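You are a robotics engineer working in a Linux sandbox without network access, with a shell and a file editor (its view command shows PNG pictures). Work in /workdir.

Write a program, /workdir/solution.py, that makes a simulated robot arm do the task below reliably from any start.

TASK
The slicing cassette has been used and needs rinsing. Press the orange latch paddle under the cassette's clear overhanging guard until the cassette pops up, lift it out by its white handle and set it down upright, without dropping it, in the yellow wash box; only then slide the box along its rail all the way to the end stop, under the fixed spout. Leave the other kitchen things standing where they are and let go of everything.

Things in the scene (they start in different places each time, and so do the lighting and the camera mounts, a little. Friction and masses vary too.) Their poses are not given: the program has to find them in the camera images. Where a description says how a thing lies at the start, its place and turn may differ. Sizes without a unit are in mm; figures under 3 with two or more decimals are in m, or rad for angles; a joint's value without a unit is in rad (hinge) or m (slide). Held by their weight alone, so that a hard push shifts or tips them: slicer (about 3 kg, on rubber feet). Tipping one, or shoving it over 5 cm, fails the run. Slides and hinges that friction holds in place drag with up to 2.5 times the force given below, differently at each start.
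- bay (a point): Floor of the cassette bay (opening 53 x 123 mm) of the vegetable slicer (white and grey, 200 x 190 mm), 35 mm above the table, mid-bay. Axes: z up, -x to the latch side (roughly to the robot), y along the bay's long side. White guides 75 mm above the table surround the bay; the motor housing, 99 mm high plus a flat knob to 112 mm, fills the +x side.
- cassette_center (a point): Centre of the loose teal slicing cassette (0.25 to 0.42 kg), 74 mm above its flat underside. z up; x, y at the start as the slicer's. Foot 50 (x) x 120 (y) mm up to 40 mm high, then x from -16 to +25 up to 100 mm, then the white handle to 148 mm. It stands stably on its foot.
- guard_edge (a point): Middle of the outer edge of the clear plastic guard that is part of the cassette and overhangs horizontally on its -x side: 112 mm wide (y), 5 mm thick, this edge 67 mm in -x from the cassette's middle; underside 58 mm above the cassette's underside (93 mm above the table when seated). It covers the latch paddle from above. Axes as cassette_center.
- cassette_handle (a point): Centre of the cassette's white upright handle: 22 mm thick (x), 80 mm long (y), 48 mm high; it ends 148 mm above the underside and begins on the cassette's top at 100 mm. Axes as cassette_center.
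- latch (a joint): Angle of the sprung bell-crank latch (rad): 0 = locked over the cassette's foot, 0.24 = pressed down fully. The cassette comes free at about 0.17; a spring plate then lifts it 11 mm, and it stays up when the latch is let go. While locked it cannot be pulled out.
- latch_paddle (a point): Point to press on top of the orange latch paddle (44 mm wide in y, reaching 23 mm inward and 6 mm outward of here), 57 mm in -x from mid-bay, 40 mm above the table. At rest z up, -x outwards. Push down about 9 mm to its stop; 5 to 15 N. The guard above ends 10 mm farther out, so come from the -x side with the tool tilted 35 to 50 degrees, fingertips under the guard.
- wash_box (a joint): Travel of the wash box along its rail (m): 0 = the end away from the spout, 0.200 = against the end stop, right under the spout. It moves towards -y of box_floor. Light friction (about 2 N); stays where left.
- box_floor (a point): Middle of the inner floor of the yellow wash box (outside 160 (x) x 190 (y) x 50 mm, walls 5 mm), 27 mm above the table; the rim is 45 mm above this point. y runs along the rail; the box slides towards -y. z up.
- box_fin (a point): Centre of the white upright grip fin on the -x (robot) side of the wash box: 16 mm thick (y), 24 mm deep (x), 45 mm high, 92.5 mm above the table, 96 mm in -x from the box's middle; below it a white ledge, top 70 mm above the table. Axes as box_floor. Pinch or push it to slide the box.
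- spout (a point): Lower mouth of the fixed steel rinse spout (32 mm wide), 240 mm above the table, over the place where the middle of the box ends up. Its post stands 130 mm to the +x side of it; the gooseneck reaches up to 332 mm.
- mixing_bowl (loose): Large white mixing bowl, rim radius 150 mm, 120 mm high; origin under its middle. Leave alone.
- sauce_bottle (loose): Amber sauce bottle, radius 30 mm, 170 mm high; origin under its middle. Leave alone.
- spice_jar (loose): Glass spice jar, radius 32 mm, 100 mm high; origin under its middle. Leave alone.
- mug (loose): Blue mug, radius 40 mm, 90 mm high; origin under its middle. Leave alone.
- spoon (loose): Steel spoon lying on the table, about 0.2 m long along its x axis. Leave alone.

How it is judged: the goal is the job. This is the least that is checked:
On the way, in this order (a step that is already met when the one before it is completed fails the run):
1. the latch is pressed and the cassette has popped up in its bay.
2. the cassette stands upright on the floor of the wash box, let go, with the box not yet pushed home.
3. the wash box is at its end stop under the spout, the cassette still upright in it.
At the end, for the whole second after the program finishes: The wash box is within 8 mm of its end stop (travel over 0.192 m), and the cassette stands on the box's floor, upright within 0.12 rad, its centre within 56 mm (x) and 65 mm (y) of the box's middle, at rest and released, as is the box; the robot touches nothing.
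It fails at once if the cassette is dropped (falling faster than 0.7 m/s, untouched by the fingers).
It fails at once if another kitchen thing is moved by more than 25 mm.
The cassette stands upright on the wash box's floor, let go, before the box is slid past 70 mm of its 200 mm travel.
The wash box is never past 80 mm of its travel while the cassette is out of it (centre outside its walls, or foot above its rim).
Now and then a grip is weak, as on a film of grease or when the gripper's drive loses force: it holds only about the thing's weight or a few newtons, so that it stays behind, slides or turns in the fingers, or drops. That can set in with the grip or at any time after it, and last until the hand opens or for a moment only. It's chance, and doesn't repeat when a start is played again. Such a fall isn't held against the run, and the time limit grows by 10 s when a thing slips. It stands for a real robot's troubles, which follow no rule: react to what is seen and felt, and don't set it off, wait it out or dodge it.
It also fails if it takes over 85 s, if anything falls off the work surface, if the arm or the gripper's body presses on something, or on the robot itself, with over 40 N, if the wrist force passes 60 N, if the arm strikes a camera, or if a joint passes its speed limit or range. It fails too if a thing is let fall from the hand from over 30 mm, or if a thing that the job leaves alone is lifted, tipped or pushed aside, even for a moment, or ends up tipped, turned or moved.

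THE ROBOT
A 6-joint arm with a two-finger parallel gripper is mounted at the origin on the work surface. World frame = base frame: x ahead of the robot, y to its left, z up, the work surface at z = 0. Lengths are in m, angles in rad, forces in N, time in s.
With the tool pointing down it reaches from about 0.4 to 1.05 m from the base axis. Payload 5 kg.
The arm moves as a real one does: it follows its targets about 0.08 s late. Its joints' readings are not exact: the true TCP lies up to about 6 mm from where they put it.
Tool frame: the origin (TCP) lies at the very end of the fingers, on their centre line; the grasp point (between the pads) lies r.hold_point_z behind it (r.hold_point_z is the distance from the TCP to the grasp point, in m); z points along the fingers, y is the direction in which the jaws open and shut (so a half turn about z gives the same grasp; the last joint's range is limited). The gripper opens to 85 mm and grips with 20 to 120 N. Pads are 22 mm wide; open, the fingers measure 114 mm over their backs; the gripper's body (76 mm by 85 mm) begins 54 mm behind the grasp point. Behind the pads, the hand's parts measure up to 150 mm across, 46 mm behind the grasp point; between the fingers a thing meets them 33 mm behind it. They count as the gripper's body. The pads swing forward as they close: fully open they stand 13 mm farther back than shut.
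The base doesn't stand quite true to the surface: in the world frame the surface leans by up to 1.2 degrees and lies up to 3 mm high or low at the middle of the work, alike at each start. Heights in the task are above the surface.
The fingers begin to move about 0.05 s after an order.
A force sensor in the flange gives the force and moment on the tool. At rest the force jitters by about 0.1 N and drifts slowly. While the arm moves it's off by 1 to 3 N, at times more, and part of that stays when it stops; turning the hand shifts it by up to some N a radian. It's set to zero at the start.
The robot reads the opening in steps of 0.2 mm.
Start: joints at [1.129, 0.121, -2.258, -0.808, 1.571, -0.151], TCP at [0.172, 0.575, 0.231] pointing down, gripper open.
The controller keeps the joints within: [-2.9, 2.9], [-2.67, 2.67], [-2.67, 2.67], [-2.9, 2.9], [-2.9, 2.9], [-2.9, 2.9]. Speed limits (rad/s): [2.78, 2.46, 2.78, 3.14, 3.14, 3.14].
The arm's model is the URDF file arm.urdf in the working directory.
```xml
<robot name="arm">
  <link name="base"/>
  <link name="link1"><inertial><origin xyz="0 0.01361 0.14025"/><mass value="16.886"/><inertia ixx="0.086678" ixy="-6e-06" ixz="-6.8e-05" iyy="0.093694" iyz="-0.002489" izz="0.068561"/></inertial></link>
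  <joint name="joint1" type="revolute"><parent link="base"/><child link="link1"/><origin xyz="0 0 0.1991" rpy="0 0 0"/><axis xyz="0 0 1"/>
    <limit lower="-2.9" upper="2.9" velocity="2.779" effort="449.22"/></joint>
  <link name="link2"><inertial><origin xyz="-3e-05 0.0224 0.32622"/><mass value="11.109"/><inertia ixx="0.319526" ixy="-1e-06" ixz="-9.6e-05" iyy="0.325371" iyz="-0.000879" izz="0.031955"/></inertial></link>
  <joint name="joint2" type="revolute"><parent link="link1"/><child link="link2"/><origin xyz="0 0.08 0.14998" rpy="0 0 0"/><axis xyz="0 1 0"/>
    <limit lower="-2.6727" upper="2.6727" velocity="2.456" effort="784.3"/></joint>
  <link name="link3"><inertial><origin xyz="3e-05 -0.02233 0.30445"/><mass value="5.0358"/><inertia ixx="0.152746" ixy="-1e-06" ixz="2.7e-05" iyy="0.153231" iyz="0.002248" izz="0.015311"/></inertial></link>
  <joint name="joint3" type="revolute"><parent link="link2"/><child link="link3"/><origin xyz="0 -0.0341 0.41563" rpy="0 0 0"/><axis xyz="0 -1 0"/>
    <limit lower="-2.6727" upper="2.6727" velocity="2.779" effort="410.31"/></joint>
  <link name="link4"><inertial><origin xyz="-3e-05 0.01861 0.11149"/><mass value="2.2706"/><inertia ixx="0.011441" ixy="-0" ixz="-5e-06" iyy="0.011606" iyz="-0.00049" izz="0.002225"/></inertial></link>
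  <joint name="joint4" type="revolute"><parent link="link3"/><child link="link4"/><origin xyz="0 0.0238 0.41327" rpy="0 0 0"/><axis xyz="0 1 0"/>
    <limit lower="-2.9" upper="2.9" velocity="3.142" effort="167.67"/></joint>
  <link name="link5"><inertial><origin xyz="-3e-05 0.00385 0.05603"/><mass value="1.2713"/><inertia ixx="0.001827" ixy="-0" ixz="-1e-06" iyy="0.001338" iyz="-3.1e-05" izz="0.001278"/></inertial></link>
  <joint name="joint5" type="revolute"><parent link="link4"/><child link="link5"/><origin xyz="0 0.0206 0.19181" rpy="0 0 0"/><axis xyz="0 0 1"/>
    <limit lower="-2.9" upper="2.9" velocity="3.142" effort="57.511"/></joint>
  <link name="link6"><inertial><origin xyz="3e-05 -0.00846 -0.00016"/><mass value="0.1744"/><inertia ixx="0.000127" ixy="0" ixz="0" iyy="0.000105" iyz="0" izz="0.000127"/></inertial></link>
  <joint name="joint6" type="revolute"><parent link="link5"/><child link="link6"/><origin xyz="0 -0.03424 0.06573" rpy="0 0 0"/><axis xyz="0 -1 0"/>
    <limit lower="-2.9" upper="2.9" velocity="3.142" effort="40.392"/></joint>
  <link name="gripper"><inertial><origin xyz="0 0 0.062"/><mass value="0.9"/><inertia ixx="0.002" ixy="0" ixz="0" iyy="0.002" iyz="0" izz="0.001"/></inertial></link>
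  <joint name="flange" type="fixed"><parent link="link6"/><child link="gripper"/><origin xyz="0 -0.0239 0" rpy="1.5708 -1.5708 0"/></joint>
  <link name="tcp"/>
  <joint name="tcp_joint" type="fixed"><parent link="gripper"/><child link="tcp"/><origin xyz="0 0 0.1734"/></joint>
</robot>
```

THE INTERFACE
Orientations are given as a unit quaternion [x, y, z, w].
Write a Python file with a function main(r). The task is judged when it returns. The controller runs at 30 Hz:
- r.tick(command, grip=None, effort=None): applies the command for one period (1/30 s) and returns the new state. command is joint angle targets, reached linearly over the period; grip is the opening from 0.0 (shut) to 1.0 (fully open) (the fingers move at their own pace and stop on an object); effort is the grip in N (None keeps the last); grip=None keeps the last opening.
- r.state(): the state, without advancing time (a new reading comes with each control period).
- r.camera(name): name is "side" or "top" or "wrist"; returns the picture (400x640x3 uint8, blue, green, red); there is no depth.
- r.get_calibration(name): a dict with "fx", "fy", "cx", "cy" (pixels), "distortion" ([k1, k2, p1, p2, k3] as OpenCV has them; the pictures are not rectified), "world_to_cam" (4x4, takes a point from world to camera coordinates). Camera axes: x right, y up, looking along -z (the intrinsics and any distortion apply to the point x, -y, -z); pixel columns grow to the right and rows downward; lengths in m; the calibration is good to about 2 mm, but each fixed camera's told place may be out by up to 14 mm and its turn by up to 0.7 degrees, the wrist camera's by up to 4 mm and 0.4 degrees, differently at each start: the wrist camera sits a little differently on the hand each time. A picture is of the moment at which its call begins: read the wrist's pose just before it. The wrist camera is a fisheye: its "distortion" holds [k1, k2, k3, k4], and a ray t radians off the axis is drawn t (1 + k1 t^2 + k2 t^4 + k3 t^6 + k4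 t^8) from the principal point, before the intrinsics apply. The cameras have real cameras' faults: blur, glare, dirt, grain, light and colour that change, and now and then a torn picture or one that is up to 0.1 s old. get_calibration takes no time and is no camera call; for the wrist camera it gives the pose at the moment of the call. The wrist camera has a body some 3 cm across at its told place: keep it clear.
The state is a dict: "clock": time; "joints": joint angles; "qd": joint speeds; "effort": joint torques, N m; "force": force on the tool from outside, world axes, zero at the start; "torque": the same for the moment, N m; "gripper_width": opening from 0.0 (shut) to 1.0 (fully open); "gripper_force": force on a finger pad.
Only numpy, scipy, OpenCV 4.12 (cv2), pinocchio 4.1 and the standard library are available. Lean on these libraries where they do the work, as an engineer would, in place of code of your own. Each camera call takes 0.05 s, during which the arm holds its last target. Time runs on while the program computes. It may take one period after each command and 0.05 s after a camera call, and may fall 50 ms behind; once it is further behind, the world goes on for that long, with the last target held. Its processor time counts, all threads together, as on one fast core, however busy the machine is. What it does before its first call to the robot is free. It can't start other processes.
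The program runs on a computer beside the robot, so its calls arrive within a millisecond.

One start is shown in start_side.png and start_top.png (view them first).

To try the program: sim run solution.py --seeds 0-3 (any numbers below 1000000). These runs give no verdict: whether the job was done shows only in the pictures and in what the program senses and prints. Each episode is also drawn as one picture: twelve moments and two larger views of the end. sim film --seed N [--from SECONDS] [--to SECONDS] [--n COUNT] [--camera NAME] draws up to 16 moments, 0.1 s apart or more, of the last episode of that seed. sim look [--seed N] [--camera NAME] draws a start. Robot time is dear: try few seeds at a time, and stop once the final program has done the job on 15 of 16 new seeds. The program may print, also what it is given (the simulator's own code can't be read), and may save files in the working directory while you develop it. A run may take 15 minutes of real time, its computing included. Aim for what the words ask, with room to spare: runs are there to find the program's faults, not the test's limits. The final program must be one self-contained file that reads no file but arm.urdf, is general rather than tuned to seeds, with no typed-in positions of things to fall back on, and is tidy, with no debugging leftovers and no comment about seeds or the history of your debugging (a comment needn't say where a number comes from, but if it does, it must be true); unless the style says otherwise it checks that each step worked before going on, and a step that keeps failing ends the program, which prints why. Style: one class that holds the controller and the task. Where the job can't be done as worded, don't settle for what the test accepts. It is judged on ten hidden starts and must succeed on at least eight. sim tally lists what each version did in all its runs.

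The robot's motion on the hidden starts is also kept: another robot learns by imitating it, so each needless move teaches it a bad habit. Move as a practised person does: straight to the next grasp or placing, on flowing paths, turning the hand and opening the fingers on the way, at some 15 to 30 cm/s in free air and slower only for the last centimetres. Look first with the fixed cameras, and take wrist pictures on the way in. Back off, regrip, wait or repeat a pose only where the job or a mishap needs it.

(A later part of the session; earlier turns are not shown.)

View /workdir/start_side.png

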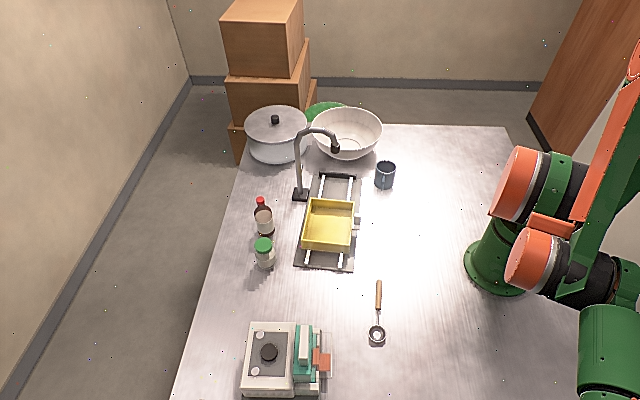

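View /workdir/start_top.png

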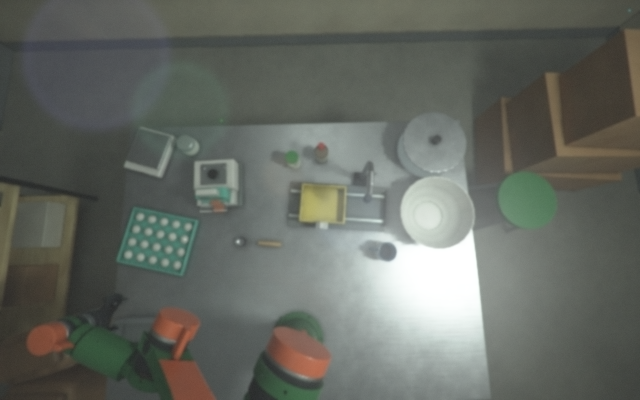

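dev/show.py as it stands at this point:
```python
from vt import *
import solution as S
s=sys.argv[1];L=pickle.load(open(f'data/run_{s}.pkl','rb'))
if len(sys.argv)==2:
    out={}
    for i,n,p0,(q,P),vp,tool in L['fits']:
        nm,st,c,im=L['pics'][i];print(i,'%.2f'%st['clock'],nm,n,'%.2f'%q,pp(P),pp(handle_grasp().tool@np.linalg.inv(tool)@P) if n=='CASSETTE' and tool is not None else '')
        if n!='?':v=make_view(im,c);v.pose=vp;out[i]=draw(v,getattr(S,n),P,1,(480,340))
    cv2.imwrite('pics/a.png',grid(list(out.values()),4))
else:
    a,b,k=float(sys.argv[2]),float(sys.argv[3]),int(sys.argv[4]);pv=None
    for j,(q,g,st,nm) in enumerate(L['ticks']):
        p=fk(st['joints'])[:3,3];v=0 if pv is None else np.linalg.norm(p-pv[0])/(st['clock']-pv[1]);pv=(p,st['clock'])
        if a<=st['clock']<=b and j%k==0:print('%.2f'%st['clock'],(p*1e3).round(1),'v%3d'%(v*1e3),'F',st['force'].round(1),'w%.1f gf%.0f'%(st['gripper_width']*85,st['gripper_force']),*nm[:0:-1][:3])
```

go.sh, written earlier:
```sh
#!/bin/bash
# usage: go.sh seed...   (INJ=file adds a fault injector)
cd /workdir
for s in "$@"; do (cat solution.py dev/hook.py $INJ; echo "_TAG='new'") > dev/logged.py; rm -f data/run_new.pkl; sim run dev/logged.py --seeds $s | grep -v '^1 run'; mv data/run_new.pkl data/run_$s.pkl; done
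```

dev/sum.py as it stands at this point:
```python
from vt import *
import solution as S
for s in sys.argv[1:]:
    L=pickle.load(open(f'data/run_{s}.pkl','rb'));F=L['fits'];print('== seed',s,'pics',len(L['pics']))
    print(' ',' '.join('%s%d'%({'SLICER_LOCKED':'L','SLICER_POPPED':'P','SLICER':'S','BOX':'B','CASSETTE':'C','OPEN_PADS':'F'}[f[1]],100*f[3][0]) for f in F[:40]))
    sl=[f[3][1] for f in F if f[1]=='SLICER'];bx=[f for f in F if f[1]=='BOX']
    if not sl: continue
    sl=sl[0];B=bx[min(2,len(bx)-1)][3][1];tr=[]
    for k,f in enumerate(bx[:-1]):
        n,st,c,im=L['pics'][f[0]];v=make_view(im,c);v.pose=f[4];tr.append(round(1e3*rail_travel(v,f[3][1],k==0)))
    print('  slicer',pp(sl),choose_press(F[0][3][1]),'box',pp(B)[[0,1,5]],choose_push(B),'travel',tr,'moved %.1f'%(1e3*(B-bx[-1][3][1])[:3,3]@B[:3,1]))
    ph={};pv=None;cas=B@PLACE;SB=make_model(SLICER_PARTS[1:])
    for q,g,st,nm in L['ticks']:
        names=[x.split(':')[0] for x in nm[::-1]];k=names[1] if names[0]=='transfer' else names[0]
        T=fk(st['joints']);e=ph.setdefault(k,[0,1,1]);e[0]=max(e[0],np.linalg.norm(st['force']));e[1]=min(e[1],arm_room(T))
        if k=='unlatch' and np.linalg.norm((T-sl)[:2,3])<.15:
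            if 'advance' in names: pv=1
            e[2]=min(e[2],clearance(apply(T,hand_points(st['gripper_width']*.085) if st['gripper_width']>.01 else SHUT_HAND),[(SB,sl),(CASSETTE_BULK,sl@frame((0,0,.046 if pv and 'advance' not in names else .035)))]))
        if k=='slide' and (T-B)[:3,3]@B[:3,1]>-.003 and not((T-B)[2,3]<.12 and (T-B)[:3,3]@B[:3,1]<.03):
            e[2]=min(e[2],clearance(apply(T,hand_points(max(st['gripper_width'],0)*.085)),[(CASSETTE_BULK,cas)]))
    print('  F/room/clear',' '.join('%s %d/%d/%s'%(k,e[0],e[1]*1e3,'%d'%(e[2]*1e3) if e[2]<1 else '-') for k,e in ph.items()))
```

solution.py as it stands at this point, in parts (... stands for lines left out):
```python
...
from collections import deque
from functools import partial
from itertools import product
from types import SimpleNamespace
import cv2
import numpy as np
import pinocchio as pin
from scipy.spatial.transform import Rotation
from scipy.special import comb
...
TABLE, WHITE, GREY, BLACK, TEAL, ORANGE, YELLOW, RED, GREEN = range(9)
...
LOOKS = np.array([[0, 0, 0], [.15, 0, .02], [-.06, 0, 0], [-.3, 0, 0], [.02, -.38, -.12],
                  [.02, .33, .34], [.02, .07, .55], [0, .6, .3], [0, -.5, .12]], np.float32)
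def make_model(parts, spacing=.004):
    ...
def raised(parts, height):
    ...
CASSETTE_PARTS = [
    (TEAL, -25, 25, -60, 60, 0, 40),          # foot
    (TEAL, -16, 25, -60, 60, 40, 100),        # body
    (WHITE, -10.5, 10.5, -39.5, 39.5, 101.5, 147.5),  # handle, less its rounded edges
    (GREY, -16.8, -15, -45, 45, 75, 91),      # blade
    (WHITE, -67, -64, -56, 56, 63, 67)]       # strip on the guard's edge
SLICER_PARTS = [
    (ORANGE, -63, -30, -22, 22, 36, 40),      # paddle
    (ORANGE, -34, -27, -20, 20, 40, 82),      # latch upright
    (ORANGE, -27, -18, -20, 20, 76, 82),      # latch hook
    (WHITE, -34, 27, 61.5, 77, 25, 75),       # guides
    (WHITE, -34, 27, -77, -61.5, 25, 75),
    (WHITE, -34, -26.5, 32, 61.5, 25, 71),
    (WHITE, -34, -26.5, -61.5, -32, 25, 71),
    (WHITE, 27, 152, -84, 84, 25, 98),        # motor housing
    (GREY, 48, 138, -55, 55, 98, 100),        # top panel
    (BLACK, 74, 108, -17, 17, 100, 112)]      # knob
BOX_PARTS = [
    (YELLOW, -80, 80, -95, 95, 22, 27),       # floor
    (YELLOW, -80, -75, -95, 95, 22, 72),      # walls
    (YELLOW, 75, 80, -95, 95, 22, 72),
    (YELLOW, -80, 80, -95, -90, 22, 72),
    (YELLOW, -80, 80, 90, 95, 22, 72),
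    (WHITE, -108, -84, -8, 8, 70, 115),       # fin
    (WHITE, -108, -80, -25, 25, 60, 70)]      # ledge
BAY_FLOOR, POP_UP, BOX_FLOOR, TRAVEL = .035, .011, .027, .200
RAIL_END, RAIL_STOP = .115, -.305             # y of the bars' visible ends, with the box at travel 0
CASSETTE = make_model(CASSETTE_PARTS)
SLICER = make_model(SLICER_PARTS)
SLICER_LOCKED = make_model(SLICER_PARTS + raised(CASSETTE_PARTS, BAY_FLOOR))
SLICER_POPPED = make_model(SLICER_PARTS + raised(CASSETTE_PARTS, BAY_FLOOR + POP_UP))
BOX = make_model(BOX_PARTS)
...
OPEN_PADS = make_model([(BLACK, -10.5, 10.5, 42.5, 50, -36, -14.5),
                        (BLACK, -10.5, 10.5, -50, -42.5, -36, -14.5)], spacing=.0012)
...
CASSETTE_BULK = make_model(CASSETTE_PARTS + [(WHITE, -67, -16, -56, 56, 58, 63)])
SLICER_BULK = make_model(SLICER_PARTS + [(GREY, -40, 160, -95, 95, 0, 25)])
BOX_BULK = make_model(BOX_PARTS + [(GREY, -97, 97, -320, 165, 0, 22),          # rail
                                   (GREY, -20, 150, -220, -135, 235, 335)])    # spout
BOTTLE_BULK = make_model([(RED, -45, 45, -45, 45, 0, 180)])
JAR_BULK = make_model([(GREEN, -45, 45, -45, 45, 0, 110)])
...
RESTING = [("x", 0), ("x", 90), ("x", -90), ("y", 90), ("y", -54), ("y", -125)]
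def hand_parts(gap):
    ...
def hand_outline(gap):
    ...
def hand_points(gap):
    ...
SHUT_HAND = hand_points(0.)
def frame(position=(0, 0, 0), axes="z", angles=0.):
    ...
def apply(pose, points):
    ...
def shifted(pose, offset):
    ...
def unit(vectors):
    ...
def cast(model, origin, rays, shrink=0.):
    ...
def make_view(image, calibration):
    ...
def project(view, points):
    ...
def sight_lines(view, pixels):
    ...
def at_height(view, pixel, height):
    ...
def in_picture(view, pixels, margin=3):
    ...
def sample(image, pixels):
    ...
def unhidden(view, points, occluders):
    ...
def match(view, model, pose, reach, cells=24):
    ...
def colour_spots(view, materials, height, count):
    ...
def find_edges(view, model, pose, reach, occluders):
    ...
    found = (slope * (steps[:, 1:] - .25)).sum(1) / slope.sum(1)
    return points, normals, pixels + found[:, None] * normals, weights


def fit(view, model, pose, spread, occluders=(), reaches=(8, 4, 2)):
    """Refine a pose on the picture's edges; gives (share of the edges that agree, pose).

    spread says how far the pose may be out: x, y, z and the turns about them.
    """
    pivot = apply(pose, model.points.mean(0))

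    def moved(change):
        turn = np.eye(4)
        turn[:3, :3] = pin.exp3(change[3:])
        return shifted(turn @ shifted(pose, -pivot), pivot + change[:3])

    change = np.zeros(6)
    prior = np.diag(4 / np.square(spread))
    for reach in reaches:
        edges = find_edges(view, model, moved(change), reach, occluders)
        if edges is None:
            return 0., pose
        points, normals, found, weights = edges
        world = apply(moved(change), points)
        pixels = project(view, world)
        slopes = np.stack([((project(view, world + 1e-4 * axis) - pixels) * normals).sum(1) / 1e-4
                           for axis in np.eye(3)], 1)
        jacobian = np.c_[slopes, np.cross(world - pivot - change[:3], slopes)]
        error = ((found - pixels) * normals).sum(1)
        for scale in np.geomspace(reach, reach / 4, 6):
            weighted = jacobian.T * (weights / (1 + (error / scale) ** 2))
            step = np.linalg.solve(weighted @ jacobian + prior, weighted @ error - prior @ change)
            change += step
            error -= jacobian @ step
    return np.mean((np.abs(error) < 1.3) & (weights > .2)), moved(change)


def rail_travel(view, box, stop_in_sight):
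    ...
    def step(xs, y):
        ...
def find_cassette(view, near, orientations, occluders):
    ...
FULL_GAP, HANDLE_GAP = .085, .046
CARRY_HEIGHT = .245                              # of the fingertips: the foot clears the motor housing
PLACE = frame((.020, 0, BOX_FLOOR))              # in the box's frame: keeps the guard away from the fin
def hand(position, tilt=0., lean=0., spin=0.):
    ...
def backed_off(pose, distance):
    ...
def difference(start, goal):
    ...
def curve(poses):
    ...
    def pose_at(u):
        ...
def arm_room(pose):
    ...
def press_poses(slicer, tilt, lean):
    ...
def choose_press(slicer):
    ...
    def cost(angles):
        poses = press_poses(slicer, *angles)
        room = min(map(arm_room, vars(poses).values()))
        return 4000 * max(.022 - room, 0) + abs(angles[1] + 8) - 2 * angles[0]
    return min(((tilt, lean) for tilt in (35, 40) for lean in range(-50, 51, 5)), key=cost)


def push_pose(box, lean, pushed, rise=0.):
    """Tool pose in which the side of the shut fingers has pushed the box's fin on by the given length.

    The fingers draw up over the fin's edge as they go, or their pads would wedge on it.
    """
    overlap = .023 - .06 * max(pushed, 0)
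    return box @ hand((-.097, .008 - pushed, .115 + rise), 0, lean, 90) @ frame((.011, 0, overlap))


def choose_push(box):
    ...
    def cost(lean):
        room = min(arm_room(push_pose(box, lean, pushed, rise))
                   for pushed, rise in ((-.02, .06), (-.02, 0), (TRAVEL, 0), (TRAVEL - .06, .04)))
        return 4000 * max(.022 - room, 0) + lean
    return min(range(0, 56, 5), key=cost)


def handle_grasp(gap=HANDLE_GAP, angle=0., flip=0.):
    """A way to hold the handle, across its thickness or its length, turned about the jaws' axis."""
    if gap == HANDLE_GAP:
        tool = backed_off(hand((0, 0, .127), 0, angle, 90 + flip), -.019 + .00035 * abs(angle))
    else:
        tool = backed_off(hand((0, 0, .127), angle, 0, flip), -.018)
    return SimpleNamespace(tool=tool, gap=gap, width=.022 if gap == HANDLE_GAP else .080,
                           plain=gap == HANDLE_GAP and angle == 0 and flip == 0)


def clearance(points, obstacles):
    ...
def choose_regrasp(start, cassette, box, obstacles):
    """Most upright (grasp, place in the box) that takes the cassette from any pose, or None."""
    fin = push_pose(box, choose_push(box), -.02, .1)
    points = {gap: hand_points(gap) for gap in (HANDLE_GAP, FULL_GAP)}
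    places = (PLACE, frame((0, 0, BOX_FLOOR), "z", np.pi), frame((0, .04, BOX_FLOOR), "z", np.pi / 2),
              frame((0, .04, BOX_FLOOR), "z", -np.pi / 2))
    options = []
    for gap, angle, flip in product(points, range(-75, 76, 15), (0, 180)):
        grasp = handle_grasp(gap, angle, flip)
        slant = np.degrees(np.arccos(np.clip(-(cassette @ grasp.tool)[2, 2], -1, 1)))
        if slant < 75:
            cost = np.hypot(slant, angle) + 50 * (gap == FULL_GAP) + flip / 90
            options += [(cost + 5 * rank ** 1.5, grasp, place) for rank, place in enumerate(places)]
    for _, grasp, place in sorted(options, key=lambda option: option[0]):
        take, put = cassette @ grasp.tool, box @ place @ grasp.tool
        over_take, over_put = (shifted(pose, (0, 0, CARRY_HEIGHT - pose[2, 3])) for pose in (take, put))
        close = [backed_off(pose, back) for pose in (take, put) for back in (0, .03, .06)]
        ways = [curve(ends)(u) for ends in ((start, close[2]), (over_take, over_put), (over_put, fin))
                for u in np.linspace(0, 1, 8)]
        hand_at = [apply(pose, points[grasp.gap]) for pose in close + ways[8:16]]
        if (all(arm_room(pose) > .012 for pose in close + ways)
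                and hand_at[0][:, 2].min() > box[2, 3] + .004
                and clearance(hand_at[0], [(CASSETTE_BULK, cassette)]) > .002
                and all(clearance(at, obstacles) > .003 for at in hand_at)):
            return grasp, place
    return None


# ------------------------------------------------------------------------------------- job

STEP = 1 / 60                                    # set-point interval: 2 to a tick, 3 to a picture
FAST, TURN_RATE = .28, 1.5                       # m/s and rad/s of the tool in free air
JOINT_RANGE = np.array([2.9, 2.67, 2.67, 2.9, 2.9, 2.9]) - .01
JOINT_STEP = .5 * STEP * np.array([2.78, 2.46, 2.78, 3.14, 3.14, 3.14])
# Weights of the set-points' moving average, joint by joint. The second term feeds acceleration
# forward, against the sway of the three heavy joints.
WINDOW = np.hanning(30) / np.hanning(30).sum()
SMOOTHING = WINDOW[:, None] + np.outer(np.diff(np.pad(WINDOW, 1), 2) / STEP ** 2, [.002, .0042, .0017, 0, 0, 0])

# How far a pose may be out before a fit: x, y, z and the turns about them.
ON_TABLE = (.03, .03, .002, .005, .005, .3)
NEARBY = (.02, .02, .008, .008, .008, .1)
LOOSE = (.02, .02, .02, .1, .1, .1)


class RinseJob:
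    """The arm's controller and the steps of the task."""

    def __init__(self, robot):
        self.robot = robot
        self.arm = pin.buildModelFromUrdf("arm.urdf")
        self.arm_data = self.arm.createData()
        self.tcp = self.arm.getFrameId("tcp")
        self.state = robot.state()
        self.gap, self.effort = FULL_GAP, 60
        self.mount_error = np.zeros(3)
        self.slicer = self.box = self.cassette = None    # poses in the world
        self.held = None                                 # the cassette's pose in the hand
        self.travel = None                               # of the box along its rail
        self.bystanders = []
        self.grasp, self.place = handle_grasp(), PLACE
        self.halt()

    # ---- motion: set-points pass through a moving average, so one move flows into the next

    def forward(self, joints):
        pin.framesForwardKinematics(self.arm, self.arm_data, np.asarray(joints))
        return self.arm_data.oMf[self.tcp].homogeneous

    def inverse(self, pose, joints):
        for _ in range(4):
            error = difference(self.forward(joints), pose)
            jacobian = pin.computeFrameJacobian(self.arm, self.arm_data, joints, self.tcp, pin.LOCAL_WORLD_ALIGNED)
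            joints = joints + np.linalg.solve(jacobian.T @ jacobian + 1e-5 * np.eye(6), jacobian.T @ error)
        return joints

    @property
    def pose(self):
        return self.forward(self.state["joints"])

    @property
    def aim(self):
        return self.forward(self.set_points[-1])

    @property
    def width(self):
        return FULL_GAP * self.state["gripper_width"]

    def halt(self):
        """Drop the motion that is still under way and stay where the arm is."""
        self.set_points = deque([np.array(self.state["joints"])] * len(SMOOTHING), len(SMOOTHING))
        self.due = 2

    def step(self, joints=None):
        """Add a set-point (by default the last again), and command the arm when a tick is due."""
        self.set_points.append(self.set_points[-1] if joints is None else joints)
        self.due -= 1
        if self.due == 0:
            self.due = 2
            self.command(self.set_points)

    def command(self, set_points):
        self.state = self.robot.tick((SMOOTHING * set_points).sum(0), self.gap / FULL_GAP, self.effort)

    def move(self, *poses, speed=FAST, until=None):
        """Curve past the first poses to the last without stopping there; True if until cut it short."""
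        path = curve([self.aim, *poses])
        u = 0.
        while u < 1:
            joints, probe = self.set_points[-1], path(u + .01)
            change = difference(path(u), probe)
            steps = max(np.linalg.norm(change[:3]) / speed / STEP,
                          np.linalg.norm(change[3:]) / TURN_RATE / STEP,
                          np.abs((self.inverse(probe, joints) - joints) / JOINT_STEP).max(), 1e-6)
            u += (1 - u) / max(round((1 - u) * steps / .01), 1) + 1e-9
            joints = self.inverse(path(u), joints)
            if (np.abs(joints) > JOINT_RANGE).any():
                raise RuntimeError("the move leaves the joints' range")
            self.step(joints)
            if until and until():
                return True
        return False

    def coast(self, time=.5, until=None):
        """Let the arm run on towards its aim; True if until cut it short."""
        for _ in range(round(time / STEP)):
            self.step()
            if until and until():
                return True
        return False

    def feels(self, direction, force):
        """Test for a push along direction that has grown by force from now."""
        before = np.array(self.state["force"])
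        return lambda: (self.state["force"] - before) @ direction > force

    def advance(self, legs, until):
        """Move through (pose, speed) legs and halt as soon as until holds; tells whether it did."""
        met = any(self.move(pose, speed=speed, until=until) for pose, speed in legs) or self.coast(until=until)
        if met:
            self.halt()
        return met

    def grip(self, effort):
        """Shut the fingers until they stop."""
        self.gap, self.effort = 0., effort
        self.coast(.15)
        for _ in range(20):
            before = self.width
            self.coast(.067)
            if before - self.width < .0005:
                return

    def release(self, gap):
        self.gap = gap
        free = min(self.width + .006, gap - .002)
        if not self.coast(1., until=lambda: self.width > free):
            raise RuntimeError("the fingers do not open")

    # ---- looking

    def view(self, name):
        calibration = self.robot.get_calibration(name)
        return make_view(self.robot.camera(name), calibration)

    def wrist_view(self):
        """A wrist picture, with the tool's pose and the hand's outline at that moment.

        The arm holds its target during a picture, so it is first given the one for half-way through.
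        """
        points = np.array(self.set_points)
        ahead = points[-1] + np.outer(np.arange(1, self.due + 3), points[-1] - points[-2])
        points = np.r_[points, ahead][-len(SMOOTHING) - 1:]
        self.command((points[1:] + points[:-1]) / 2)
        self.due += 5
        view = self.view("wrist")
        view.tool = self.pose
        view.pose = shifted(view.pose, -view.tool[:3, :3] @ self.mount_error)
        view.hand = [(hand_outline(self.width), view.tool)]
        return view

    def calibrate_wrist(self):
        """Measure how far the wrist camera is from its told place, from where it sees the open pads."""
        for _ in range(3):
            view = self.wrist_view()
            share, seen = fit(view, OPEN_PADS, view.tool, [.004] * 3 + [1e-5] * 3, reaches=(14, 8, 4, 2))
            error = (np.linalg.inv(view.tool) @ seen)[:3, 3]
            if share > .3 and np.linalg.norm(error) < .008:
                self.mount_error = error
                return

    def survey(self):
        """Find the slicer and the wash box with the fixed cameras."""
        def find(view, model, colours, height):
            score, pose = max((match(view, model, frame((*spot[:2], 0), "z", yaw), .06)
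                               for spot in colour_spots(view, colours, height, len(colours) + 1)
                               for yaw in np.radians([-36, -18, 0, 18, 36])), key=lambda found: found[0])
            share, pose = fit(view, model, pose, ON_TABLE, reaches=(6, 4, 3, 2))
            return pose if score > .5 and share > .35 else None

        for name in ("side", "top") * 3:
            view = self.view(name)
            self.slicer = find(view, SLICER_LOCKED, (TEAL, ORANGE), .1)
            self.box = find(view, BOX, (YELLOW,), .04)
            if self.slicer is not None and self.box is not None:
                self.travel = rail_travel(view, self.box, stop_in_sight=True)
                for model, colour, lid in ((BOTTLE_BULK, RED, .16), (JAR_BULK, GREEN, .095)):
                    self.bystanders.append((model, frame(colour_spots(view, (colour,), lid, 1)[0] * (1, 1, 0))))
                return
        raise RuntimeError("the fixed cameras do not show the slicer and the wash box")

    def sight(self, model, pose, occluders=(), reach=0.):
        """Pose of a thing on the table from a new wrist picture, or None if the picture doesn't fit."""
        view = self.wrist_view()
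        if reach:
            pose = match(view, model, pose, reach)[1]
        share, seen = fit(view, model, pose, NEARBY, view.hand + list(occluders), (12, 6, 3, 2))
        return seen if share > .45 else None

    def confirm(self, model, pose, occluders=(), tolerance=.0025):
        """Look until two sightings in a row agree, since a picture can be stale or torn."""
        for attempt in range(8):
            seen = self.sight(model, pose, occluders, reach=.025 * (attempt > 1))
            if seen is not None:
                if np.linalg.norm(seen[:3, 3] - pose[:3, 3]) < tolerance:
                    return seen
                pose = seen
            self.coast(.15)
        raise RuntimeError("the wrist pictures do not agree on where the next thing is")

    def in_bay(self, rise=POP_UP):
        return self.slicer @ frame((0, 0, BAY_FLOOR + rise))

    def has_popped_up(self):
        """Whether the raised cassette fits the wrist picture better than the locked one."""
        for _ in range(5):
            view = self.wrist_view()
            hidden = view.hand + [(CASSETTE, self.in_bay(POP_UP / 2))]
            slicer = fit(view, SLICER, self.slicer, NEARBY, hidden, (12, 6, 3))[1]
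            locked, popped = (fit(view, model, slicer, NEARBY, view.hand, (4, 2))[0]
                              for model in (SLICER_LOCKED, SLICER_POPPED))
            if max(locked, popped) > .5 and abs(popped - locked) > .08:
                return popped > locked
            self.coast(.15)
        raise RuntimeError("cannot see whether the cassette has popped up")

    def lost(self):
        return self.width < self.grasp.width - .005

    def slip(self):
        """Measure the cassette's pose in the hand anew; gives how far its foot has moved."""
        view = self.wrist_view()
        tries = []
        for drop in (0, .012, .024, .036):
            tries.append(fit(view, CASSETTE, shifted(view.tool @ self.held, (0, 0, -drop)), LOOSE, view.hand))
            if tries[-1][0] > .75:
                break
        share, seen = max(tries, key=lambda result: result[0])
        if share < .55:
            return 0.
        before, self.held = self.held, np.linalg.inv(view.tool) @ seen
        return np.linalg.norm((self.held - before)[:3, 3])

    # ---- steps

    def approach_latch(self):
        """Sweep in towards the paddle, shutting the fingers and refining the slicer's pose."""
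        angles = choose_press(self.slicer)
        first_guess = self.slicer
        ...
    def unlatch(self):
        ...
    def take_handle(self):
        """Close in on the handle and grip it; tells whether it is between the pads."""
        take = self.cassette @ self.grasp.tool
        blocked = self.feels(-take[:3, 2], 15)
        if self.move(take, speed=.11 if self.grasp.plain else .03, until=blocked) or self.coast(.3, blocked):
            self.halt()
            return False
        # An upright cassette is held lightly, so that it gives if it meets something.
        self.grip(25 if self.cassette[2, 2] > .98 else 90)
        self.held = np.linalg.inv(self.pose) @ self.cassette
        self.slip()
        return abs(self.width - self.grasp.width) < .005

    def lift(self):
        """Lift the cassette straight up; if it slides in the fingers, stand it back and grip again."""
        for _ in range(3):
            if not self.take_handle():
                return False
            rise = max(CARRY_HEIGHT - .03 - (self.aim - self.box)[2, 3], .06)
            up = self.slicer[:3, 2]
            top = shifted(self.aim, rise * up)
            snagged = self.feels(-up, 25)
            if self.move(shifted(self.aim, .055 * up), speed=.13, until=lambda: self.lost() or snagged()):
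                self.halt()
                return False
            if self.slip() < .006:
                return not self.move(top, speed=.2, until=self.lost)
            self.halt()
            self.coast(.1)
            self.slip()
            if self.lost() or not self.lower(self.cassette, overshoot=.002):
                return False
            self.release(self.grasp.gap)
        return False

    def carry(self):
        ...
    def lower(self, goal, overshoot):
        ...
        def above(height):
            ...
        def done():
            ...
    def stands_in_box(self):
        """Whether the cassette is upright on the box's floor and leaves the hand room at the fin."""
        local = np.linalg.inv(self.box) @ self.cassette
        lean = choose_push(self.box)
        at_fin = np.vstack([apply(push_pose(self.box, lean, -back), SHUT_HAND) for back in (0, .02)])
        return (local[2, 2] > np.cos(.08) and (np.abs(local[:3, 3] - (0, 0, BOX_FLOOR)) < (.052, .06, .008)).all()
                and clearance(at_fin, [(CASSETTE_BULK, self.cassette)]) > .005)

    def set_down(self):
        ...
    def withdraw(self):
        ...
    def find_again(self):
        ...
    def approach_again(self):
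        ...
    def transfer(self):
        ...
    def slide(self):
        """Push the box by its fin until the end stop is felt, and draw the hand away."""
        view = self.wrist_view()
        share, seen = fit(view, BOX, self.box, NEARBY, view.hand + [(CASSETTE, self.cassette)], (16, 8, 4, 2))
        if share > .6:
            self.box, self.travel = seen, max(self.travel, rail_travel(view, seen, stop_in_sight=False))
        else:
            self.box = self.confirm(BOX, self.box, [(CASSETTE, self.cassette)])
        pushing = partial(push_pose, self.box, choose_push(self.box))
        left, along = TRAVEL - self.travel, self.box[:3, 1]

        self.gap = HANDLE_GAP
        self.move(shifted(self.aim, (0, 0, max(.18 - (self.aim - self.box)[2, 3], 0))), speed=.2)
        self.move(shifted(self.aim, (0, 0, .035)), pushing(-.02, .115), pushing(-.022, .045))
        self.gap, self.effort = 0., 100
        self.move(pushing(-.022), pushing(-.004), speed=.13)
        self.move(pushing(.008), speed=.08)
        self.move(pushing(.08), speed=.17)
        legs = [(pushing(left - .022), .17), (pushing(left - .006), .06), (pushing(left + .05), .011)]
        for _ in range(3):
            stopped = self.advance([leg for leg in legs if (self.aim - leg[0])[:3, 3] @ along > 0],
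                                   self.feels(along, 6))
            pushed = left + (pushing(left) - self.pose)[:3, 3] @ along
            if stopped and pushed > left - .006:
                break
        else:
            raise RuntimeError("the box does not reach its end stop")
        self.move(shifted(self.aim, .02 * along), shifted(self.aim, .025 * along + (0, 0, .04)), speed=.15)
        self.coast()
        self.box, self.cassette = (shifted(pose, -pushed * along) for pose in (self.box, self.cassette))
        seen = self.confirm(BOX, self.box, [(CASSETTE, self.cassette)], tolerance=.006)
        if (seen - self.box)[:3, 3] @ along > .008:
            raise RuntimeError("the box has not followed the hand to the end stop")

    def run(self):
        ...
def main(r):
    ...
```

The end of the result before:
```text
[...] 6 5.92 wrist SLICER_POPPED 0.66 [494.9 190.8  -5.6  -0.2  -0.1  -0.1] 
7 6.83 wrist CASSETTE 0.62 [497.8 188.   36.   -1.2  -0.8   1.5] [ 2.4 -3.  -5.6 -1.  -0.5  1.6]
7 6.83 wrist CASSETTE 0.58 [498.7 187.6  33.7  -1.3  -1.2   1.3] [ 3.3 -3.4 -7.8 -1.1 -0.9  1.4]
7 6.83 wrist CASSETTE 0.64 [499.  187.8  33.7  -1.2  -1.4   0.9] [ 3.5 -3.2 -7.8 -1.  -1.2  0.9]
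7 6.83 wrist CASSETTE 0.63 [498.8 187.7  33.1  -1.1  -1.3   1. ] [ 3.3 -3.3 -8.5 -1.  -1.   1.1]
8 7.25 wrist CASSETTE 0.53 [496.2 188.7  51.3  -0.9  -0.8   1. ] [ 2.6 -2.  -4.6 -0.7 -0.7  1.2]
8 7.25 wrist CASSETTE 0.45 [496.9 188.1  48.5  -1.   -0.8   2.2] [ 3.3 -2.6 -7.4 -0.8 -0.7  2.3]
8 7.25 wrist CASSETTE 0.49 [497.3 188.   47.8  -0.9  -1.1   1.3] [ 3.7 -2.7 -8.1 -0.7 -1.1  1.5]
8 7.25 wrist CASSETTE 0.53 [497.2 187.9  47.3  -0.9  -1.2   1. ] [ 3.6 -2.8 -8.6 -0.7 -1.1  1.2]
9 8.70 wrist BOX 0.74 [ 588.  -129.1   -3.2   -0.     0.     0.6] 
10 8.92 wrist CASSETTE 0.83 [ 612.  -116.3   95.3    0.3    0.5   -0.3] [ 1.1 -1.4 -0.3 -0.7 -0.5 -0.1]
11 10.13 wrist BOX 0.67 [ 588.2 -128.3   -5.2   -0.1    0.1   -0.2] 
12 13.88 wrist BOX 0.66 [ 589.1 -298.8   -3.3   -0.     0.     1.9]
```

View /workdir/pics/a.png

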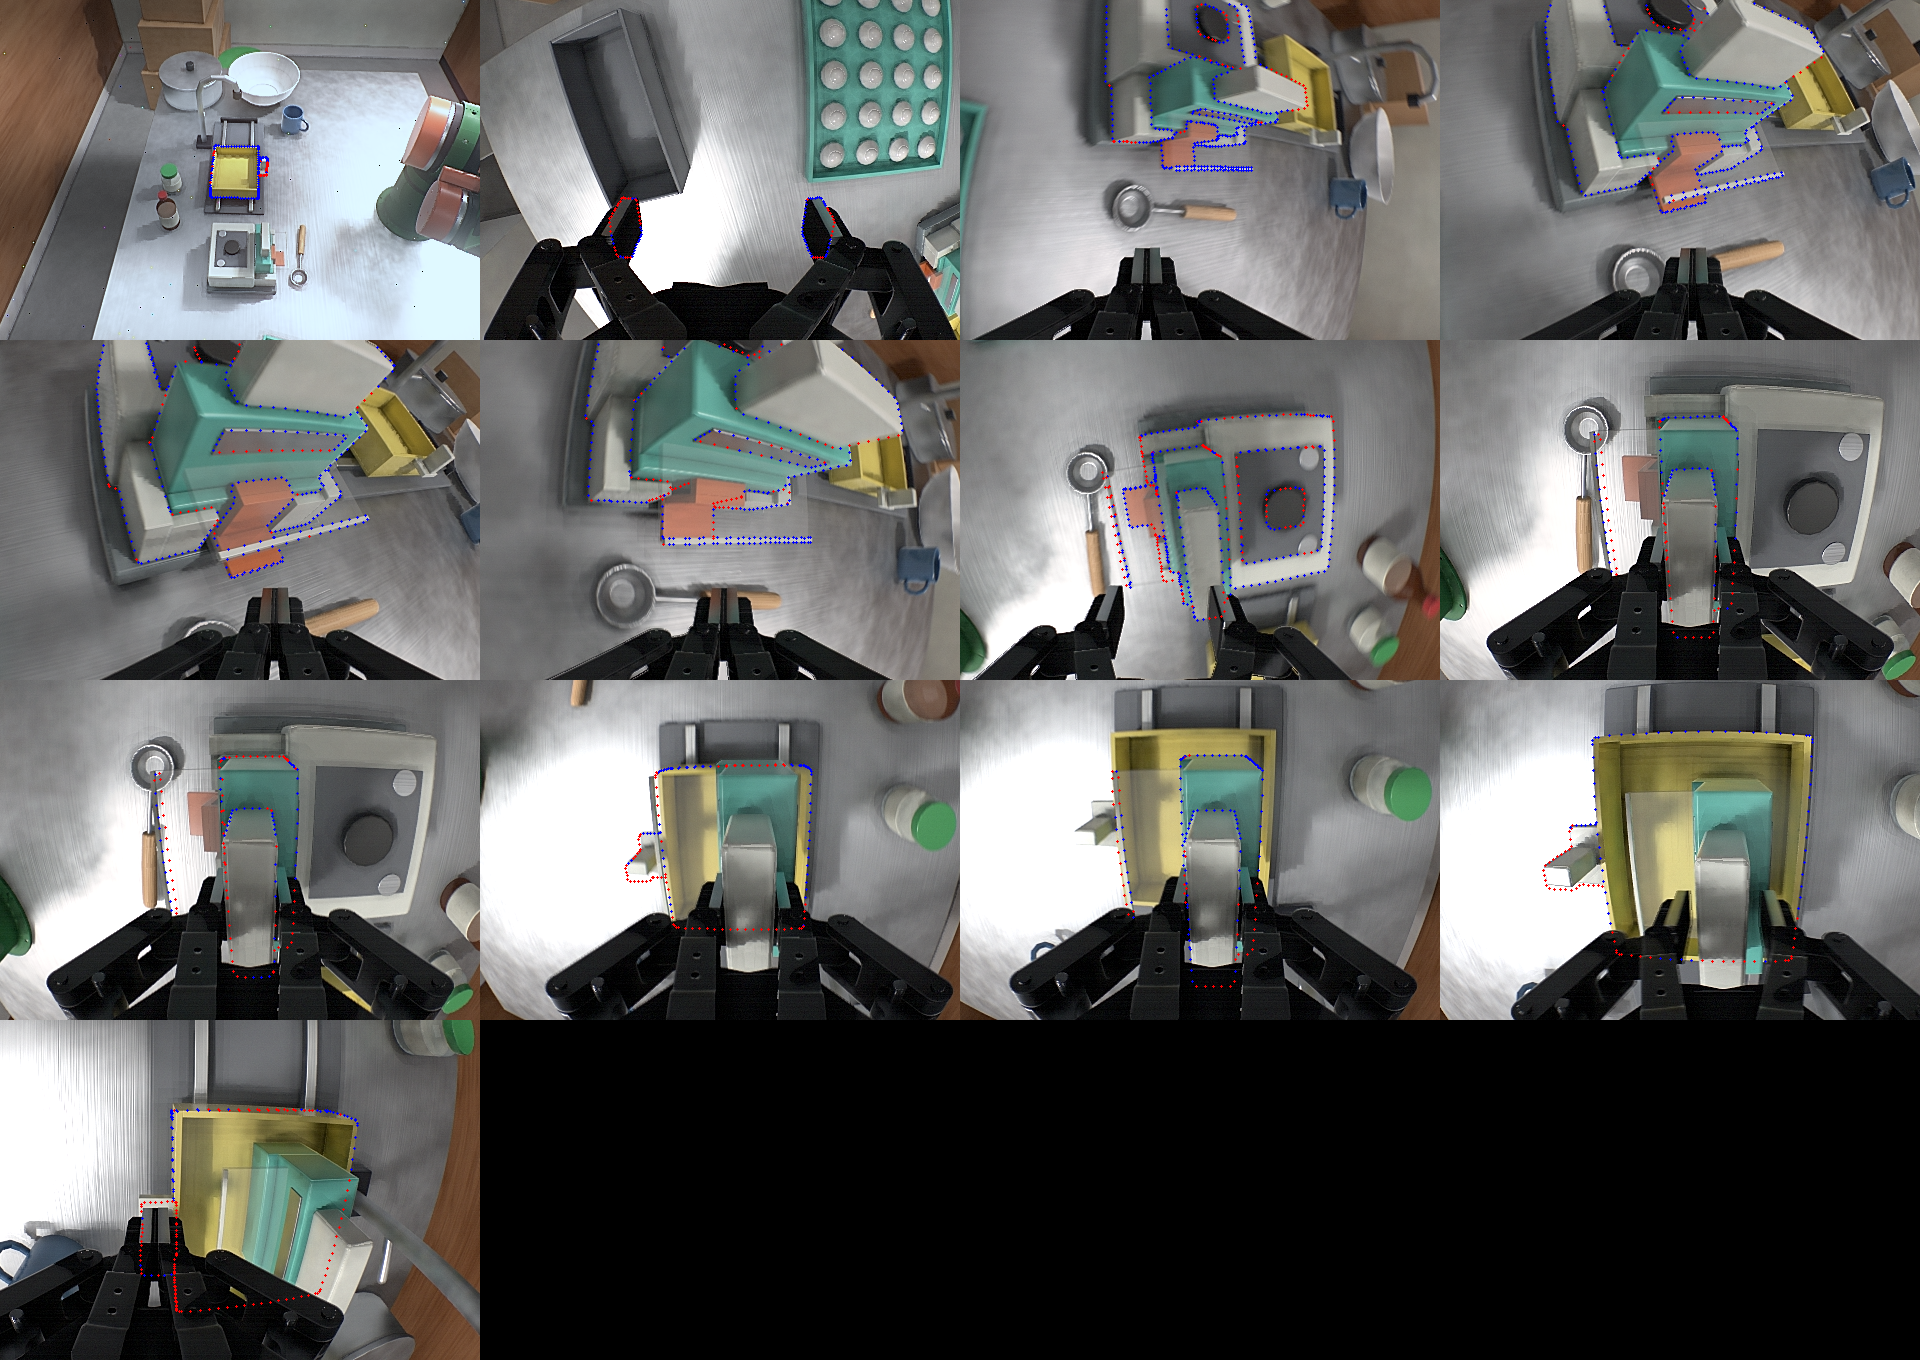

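```bash
cd /workdir; cat > dev/ed.py <<'E'
s=open('/workdir/solution.py').read()
def rep(a,b):
    global s
    assert s.count(a)==1,(s.count(a),a);s=s.replace(a,b)
def between(a,b,new):
    global s
    i=s.index(a);j=s.index(b,i);s=s[:i]+new+s[j:]
def save(): open('/workdir/solution.py','w').write(s)
E
cd dev; python3 - <<'E'
from ed import *
rep("    prior = np.diag(4 / np.square(spread))\n","    axes = np.kron(np.eye(2), pose[:3, :3])\n    prior = axes @ np.diag(4 / np.square(spread)) @ axes.T\n")
rep("may be out: x, y, z and the turns about them.","may be out: along the model's x, y, z and about them.")
rep("LOOSE = (.02, .02, .02, .1, .1, .1)\n","LOOSE = (.02, .02, .02, .1, .1, .1)\nSLIDING = (.0003, .0006, .02, .02, .002, .003)\nFIRM = (.0003, .0003, .0003, .002, .002, .003)\n")
between("    def slip(self)","    # ---- steps",'''    def has_slipped(self):
        """Whether the cassette has clearly moved in the hand; if so, its new pose there is noted."""
        view = self.wrist_view()
        expected = view.tool @ self.held
        firm = fit(view, CASSETTE, expected, FIRM, view.hand, (5, 3, 2))[0]
        if firm > .75:
            return False
        share, seen = max((fit(view, CASSETTE, shifted(expected, (0, 0, -drop)), SLIDING, view.hand)
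                           for drop in (.008, .02, .032)), key=lambda result: result[0])
        slipped = share > max(firm + .12, .5) and np.linalg.norm((seen - expected)[:3, 3]) > .005
        if slipped:
            self.held = np.linalg.inv(view.tool) @ seen
        return slipped

''')
rep("""        self.held = np.linalg.inv(self.pose) @ self.cassette
        self.slip()
""","""        self.held = np.linalg.inv(self.grasp.tool)
""")
rep("if self.slip() < .006:","if not self.has_slipped():")
import ed; ed.s=ed.s.replace("self.slip()","self.has_slipped()")
between("def push_pose","def handle_grasp",'''def push_pose(box, edge, lean, pushed, rise=0.):
    """Tool pose in which the side of the shut fingers has pushed an edge of the box on by a length.

    The fingers draw up over the edge as they go, or their pads would wedge on it.
    """
    overlap = .023 - .06 * max(pushed, 0)
    return box @ hand(np.add(edge, (0, -pushed, rise)), 0, lean, 90) @ frame((.011, 0, overlap))


def choose_push(box):
    """How to push the box, as push_pose(pushed, rise): by its fin, with the least lean along the rail.

    Where the fin passes too near the arm's base for that, the box is pushed by its rear wall.
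    """
    for lean in range(0, 36, 5):
        pushing = partial(push_pose, box, (-.097, .008, .115), lean)
        if all(arm_room(pushing(pushed, rise)) > .02 for pushed in (-.02, .05, .12, .19) for rise in (0, .05)):
            return pushing
    return partial(push_pose, box, (0, .095, .072), 0)


''')
rep("fin = push_pose(box, choose_push(box), -.02, .1)","afterwards = box @ hand((0, 0, .28), spin=90)")
rep("(over_put, fin)","(over_put, afterwards)")
rep("""        lean = choose_push(self.box)
        at_fin = np.vstack([apply(push_pose(self.box, lean, -back), SHUT_HAND) for back in (0, .02)])
""","""        pusher = apply(choose_push(self.box)(0), SHUT_HAND)
""")
rep("clearance(at_fin,","clearance(pusher,");rep("leaves the hand room at the fin","leaves the hand room to push")
rep("pushing = partial(push_pose, self.box, choose_push(self.box))","pushing = choose_push(self.box)")
rep("""            self.box, self.travel = seen, max(self.travel, rail_travel(view, seen, stop_in_sight=False))
""","""            # The closer look decides, unless the fixed camera saw the stop much nearer.
            travel = rail_travel(view, seen, stop_in_sight=False)
            self.box, self.travel = seen, travel if travel > self.travel - .012 else self.travel
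""")
rep("max(.18 - (self.aim","max(.187 - (self.aim")
rep("self.move(shifted(self.aim, (0, 0, .035)), pushing(-.02, .115), pushing(-.022, .045))","""top = shifted(self.aim, (0, 0, .035))
        self.move(top, pushing(-.02, (top - pushing(0))[2, 3] - .01), pushing(-.022, .045))""")
rep("frame((0, .04, BOX_FLOOR), \"z\", np.pi / 2),\n              frame((0, .04, BOX_FLOOR), \"z\", -np.pi / 2))","frame((.005, .02, BOX_FLOOR), \"z\", np.pi / 2),\n              frame((.005, .01, BOX_FLOOR), \"z\", -np.pi / 2))")
save()
E
cd ..; sed -i 's/choose_push(B),/choose_push(B).args[1:],/' dev/sum.py
cat > dev/inj.sh <<'E'
#!/bin/bash
# inj.sh seed start_tick n_ticks : loosen the fingers, counted from the first grip
cat > /workdir/dev/inj.py <<F
def _inject(s,g,e):
    if s.t or (g==0 and e==25): s.t+=1
    return (.0228/.085 if $2<s.t<=$2+$3 and g==0 else g),e
F
INJ=dev/inj.py /workdir/dev/go.sh $1
E
chmod +x dev/inj.sh; dev/inj.sh 9 0 30; python3 dev/sum.py 9;  python3 dev/show.py 9 | tail -n +10; python3 dev/show.py 9 6.5 30 5
```

```text
seed 9: ran (17.72 s)
  peaks (forces smoothed over 0.04 s; joint_speed as a share of its limit): {'wrist_N': 18.97, 'joint_speed': 0.6}
  printed:
    Done: the cassette stands in the wash box, under the spout.
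seed 9 drawn, picture: /workdir/pics/film_22_9.png
== seed 9 pics 15
  L84 B83 F45 L73 L69 L79 S74 L37 P56 P84 C36 C77 C77 C84 C22 C32 C31 C34 C76 B91 B89 C50 C74 C75 C34 B86 B100
  slicer [608.7 304.9  -3.8  -0.1   0.   24. ] (35, 35) box [529.8  20.9  -4.9] ((0, 0.095, 0.072), 0) travel [12, 4, 1, 1] moved 194.3
  F/room/clear calibrate_wrist 0/160/- unlatch 15/25/8 lift 8/225/- carry 6/115/- set_down 22/91/- slide 14/68/0
6 5.90 wrist SLICER_POPPED 0.85 [609.  307.5  -6.6  -0.3   0.2  23.4] 
7 7.25 wrist CASSETTE 0.37 [608.9 307.6  57.3  -0.3   0.2  23.4] [ 0.  0. -0.  0. -0.  0.]
7 7.25 wrist CASSETTE 0.78 [609.1 307.3  39.4  -0.3   0.2  23.4] [  0.2  -0.3 -17.9   0.   -0.   -0. ]
7 7.25 wrist CASSETTE 0.78 [609.1 307.4  39.2  -0.2   0.2  23.4] [  0.2  -0.2 -18.1   0.1  -0.   -0. ]
7 7.25 wrist CASSETTE 0.84 [609.  307.7  39.1  -0.1   0.3  23.4] [  0.3   0.  -18.2   0.2  -0.   -0. ]
8 7.43 wrist CASSETTE 0.22 [617.8 311.   56.7   0.4  -1.1  23.4] [  0.2   0.1 -18.2   0.2  -0.    0. ]
8 7.43 wrist CASSETTE 0.33 [617.3 311.4  62.6   0.9  -0.9  23.5] [  0.    0.6 -12.3   0.7  -0.    0. ]
8 7.43 wrist CASSETTE 0.32 [617.7 310.7  42.1   0.1  -1.3  23.5] [ -0.3  -0.1 -32.7  -0.1  -0.    0. ]
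8 7.43 wrist CASSETTE 0.35 [617.6 310.5  40.6   0.1  -1.3  23.5] [ -0.6  -0.2 -34.3  -0.1  -0.    0. ]
9 9.38 wrist CASSETTE 0.77 [608.3 307.4  55.   -0.3   0.2  23.4] [ 0.1 -0.2  0.  -0.  -0.  -0. ]
10 10.67 wrist BOX 0.91 [528.6  19.4  -9.8  -0.1  -0.   -5.2] 
11 10.82 wrist BOX 0.90 [529.8  20.9  -7.9  -0.   -0.   -4.9] 
12 11.07 wrist CASSETTE 0.50 [559.6  21.4  72.7  -0.   -0.2  -3.8] [-0.  -0.3  0.  -0.   0.  -0. ]
12 11.07 wrist CASSETTE 0.75 [559.5  20.8  75.8  -0.1  -0.2  -3.8] [-0.  -0.8  3.1 -0.1 -0.  -0. ]
12 11.07 wrist CASSETTE 0.76 [559.5  20.8  75.7  -0.1  -0.2  -3.8] [-0.  -0.8  3.  -0.1  0.  -0. ]
12 11.07 wrist CASSETTE 0.34 [559.5  19.   30.8  -1.7  -0.1  -3.8] [ -0.1  -2.7 -41.9  -1.7  -0.   -0. ]
13 12.22 wrist BOX 0.86 [530.9  20.3  -5.5   0.   -0.   -5.2] 
14 16.37 wrist BOX 1.00 [ 512.6 -172.6   -4.3    0.    -0.    -5.6] 
6.55 [610.  307.9 150.8] v 33 F [-0.1  2.9 -0.5] w40.2 gf0 transfer:931 lift:805 take_handle:798
6.72 [609.5 307.7 148.1] v  2 F [ 0.3  2.5 -0.4] w22.9 gf0 transfer:931 lift:805 take_handle:798
6.88 [609.5 307.9 148.1] v  0 F [-0.3  2.1 -0.3] w22.9 gf0 transfer:931 lift:811 move:604
7.05 [609.6 308.  150.2] v 26 F [-0.3  2.4 -0.8] w22.9 gf0 transfer:931 lift:811 move:604
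7.22 [609.3 308.1 161.5] v 98 F [ 0.6  2.1 -2.5] w22.9 gf0 transfer:931 lift:811 move:604
7.43 [615.  310.4 182.8] v 49 F [-3.3  0.8  7.8] w22.9 gf2 transfer:931 lift:818 has_slipped:737
7.65 [607.8 307.9 159.4] v 18 F [3.4 3.7 1.1] w21.6 gf24 transfer:931 lift:819 lower:851
7.82 [608.9 308.6 163.5] v 28 F [-0.9  2.7 -5.7] w21.6 gf25 transfer:931 lift:819 lower:851
7.98 [609.  308.8 164.7] v  0 F [-1.7  1.7 -5.2] w21.4 gf25 transfer:931 lift:819 lower:851
8.15 [609.1 308.8 164.3] v  3 F [-0.5  2.4 -0.8] w22.9 gf0 transfer:931 lift:821 release:642
8.32 [609.  308.7 163.8] v  4 F [-0.9  2.1 -0.5] w45.6 gf0 transfer:931 lift:805 take_handle:794
8.48 [609.  308.7 160.9] v 27 F [-0.3  1.6 -0.2] w46.0 gf0 transfer:931 lift:805 take_handle:794
8.65 [610.  309.1 154.4] v 47 F [-0.7  2.7 -0.5] w46.0 gf0 transfer:931 lift:805 take_handle:794
8.82 [609.  308.3 146.7] v 37 F [-0.5  2.3 -0.7] w30.4 gf0 transfer:931 lift:805 take_handle:798
8.98 [609.  308.1 146. ] v  6 F [ 3.5  3.7 -5.2] w21.6 gf26 transfer:931 lift:811 move:604
9.15 [609.5 308.3 148.7] v 24 F [-0.5  2.5 -5.3] w21.6 gf26 transfer:931 lift:811 move:604
9.32 [608.7 308.1 156.7] v 71 F [ 2.8  4.3 -6. ] w21.6 gf26 transfer:931 lift:811 move:604
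9.53 [609.6 308.4 183.7] v143 F [-2.2  1.2 -4.5] w21.6 gf25 transfer:931 carry:832 move:604
9.70 [607.8 303.7 211.6] v188 F [ 0.3  3.3 -3.3] w21.6 gf25 transfer:931 carry:832 move:604
9.87 [599.1 279.1 232.5] v236 F [ 0.5  2.2 -1.2] w21.6 gf25 transfer:931 carry:832 move:604
10.03 [585.1 235.  236.3] v292 F [ 0.3  1.5 -3.2] w21.6 gf25 transfer:931 carry:832 move:604
10.20 [576.  188.2 232.8] v283 F [-0.3  1.9 -3. ] w21.6 gf25 transfer:931 carry:832 move:604
10.37 [570.  142.  227.3] v280 F [ 0.3  1.6 -3.7] w21.6 gf25 transfer:931 carry:833 move:604
10.53 [565.6  95.6 221.9] v278 F [-0.5  0.9 -3.1] w21.6 gf25 transfer:931 carry:833 move:604
10.75 [561.4  44.2 210.4] v222 F [-0.3 -1.3 -2.9] w21.6 gf25 transfer:931 carry:835 confirm:713
10.97 [561.1  23.5 192. ] v110 F [-0.1 -0.1 -2.5] w21.6 gf25 transfer:931 set_down:864 lower:848
11.18 [555.2  21.6 166.7] v114 F [-0.4  0.7 -4.6] w21.6 gf25 transfer:931 set_down:864 lower:851
11.35 [553.2  20.5 153.3] v 95 F [-0.2  0.5 -3.8] w21.6 gf25 transfer:931 set_down:864 lower:851
11.52 [550.2  20.  138.2] v 76 F [ 0.1 -0.7 -3.7] w21.6 gf25 transfer:931 set_down:864 lower:851
11.68 [550.1  19.7 131.4] v 18 F [-0.8  0.3 -4. ] w21.6 gf25 transfer:931 set_down:864 lower:851
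11.85 [550.6  19.4 130.3] v  5 F [-0.4  0.2 -3.5] w21.6 gf25 transfer:931 set_down:864 lower:851
12.02 [550.3  19.3 128.7] v 13 F [ 0.2  0.1 -3.4] w21.6 gf25 transfer:931 set_down:864 lower:851
12.18 [550.3  19.3 127.9] v  4 F [0.1 0.8 0.2] w32.3 gf0 transfer:931 set_down:871 release:642
12.40 [550.7  19.3 130.8] v 41 F [-0.1  0.7 -1.1] w46.0 gf0 slide:956 move:604
12.57 [549.7  19.4 144.9] v114 F [-0.3  0.8 -0.4] w46.0 gf0 slide:958 move:604
12.73 [547.8  24.  170.1] v180 F [-0.  -1.6 -1.2] w46.0 gf0 slide:958 move:604
12.90 [547.9  49.3 192.7] v228 F [-0.6 -0.9  1.3] w46.0 gf0 slide:958 move:604
13.07 [547.8  90.8 189.3] v267 F [-0.8  1.9  1. ] w46.0 gf0 slide:958 move:604
13.23 [546.4 125.2 158.7] v285 F [-0.2 -0.3  0.3] w44.5 gf0 slide:960 move:604
13.40 [544.6 142.9 117.5] v252 F [-0.6  0.8 -0.8] w20.3 gf0 slide:960 move:604
13.57 [542.8 146.4  81.3] v197 F [ 0.2  1.  -1.3] w0.0 gf0 slide:960 move:604
13.73 [541.1 142.1  57.5] v108 F [ 0.2  0.7 -1. ] w0.0 gf0 slide:961 move:604
13.90 [543.  130.4  48.8] v 95 F [ 0.2  0.4 -0.7] w0.0 gf0 slide:962 move:604
14.07 [540.8 111.3  46.1] v133 F [3.2 4.8 1.5] w0.0 gf2 slide:962 move:604
14.23 [537.4  85.3  47.1] v169 F [ 0.6  4.1 -4.1] w0.0 gf2 slide:965 advance:624 <genexpr>:624
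14.40 [534.6  56.4  49.1] v175 F [ 1.4  3.6 -4.3] w0.0 gf2 slide:965 advance:624 <genexpr>:624
14.57 [532.   27.7  50.7] v171 F [ 1.2  4.6 -4.3] w0.0 gf2 slide:965 advance:624 <genexpr>:624
14.73 [529.3  -0.7  52.4] v171 F [ 0.6  4.4 -4.6] w0.0 gf2 slide:965 advance:624 <genexpr>:624
14.90 [526.8 -28.5  54.3] v163 F [ 0.5  3.9 -3.1] w0.0 gf2 slide:965 advance:624 <genexpr>:624
15.07 [524.8 -50.7  55.4] v107 F [ 1.   4.3 -4.3] w0.0 gf2 slide:965 advance:624 <genexpr>:624
15.23 [523.3 -62.1  55.3] v 46 F [1.9 3.1 1.5] w0.0 gf1 slide:965 advance:624 <genexpr>:624
15.40 [522.4 -66.5  54.9] v 18 F [2.5 3.2 0.8] w0.0 gf1 slide:965 advance:624 <genexpr>:624
15.57 [522.4 -67.5  54.9] v  1 F [0.5 8.9 2. ] w-0.0 gf4 slide:972 move:604
15.73 [523.1 -66.1  56.2] v 30 F [ 0.2  0.6 -0.5] w0.0 gf0 slide:972 move:604
15.90 [524.8 -57.4  64.6] v102 F [ 0.4 -1.  -1.3] w0.0 gf0 slide:973 coast:612
16.07 [523.5 -45.6  79.3] v109 F [-0.5  0.7 -0.4] w0.0 gf0 slide:973 coast:612
16.23 [525.1 -42.1  94.7] v 80 F [ 0.1  0.6 -0.8] w0.0 gf0 slide:973 coast:612
```

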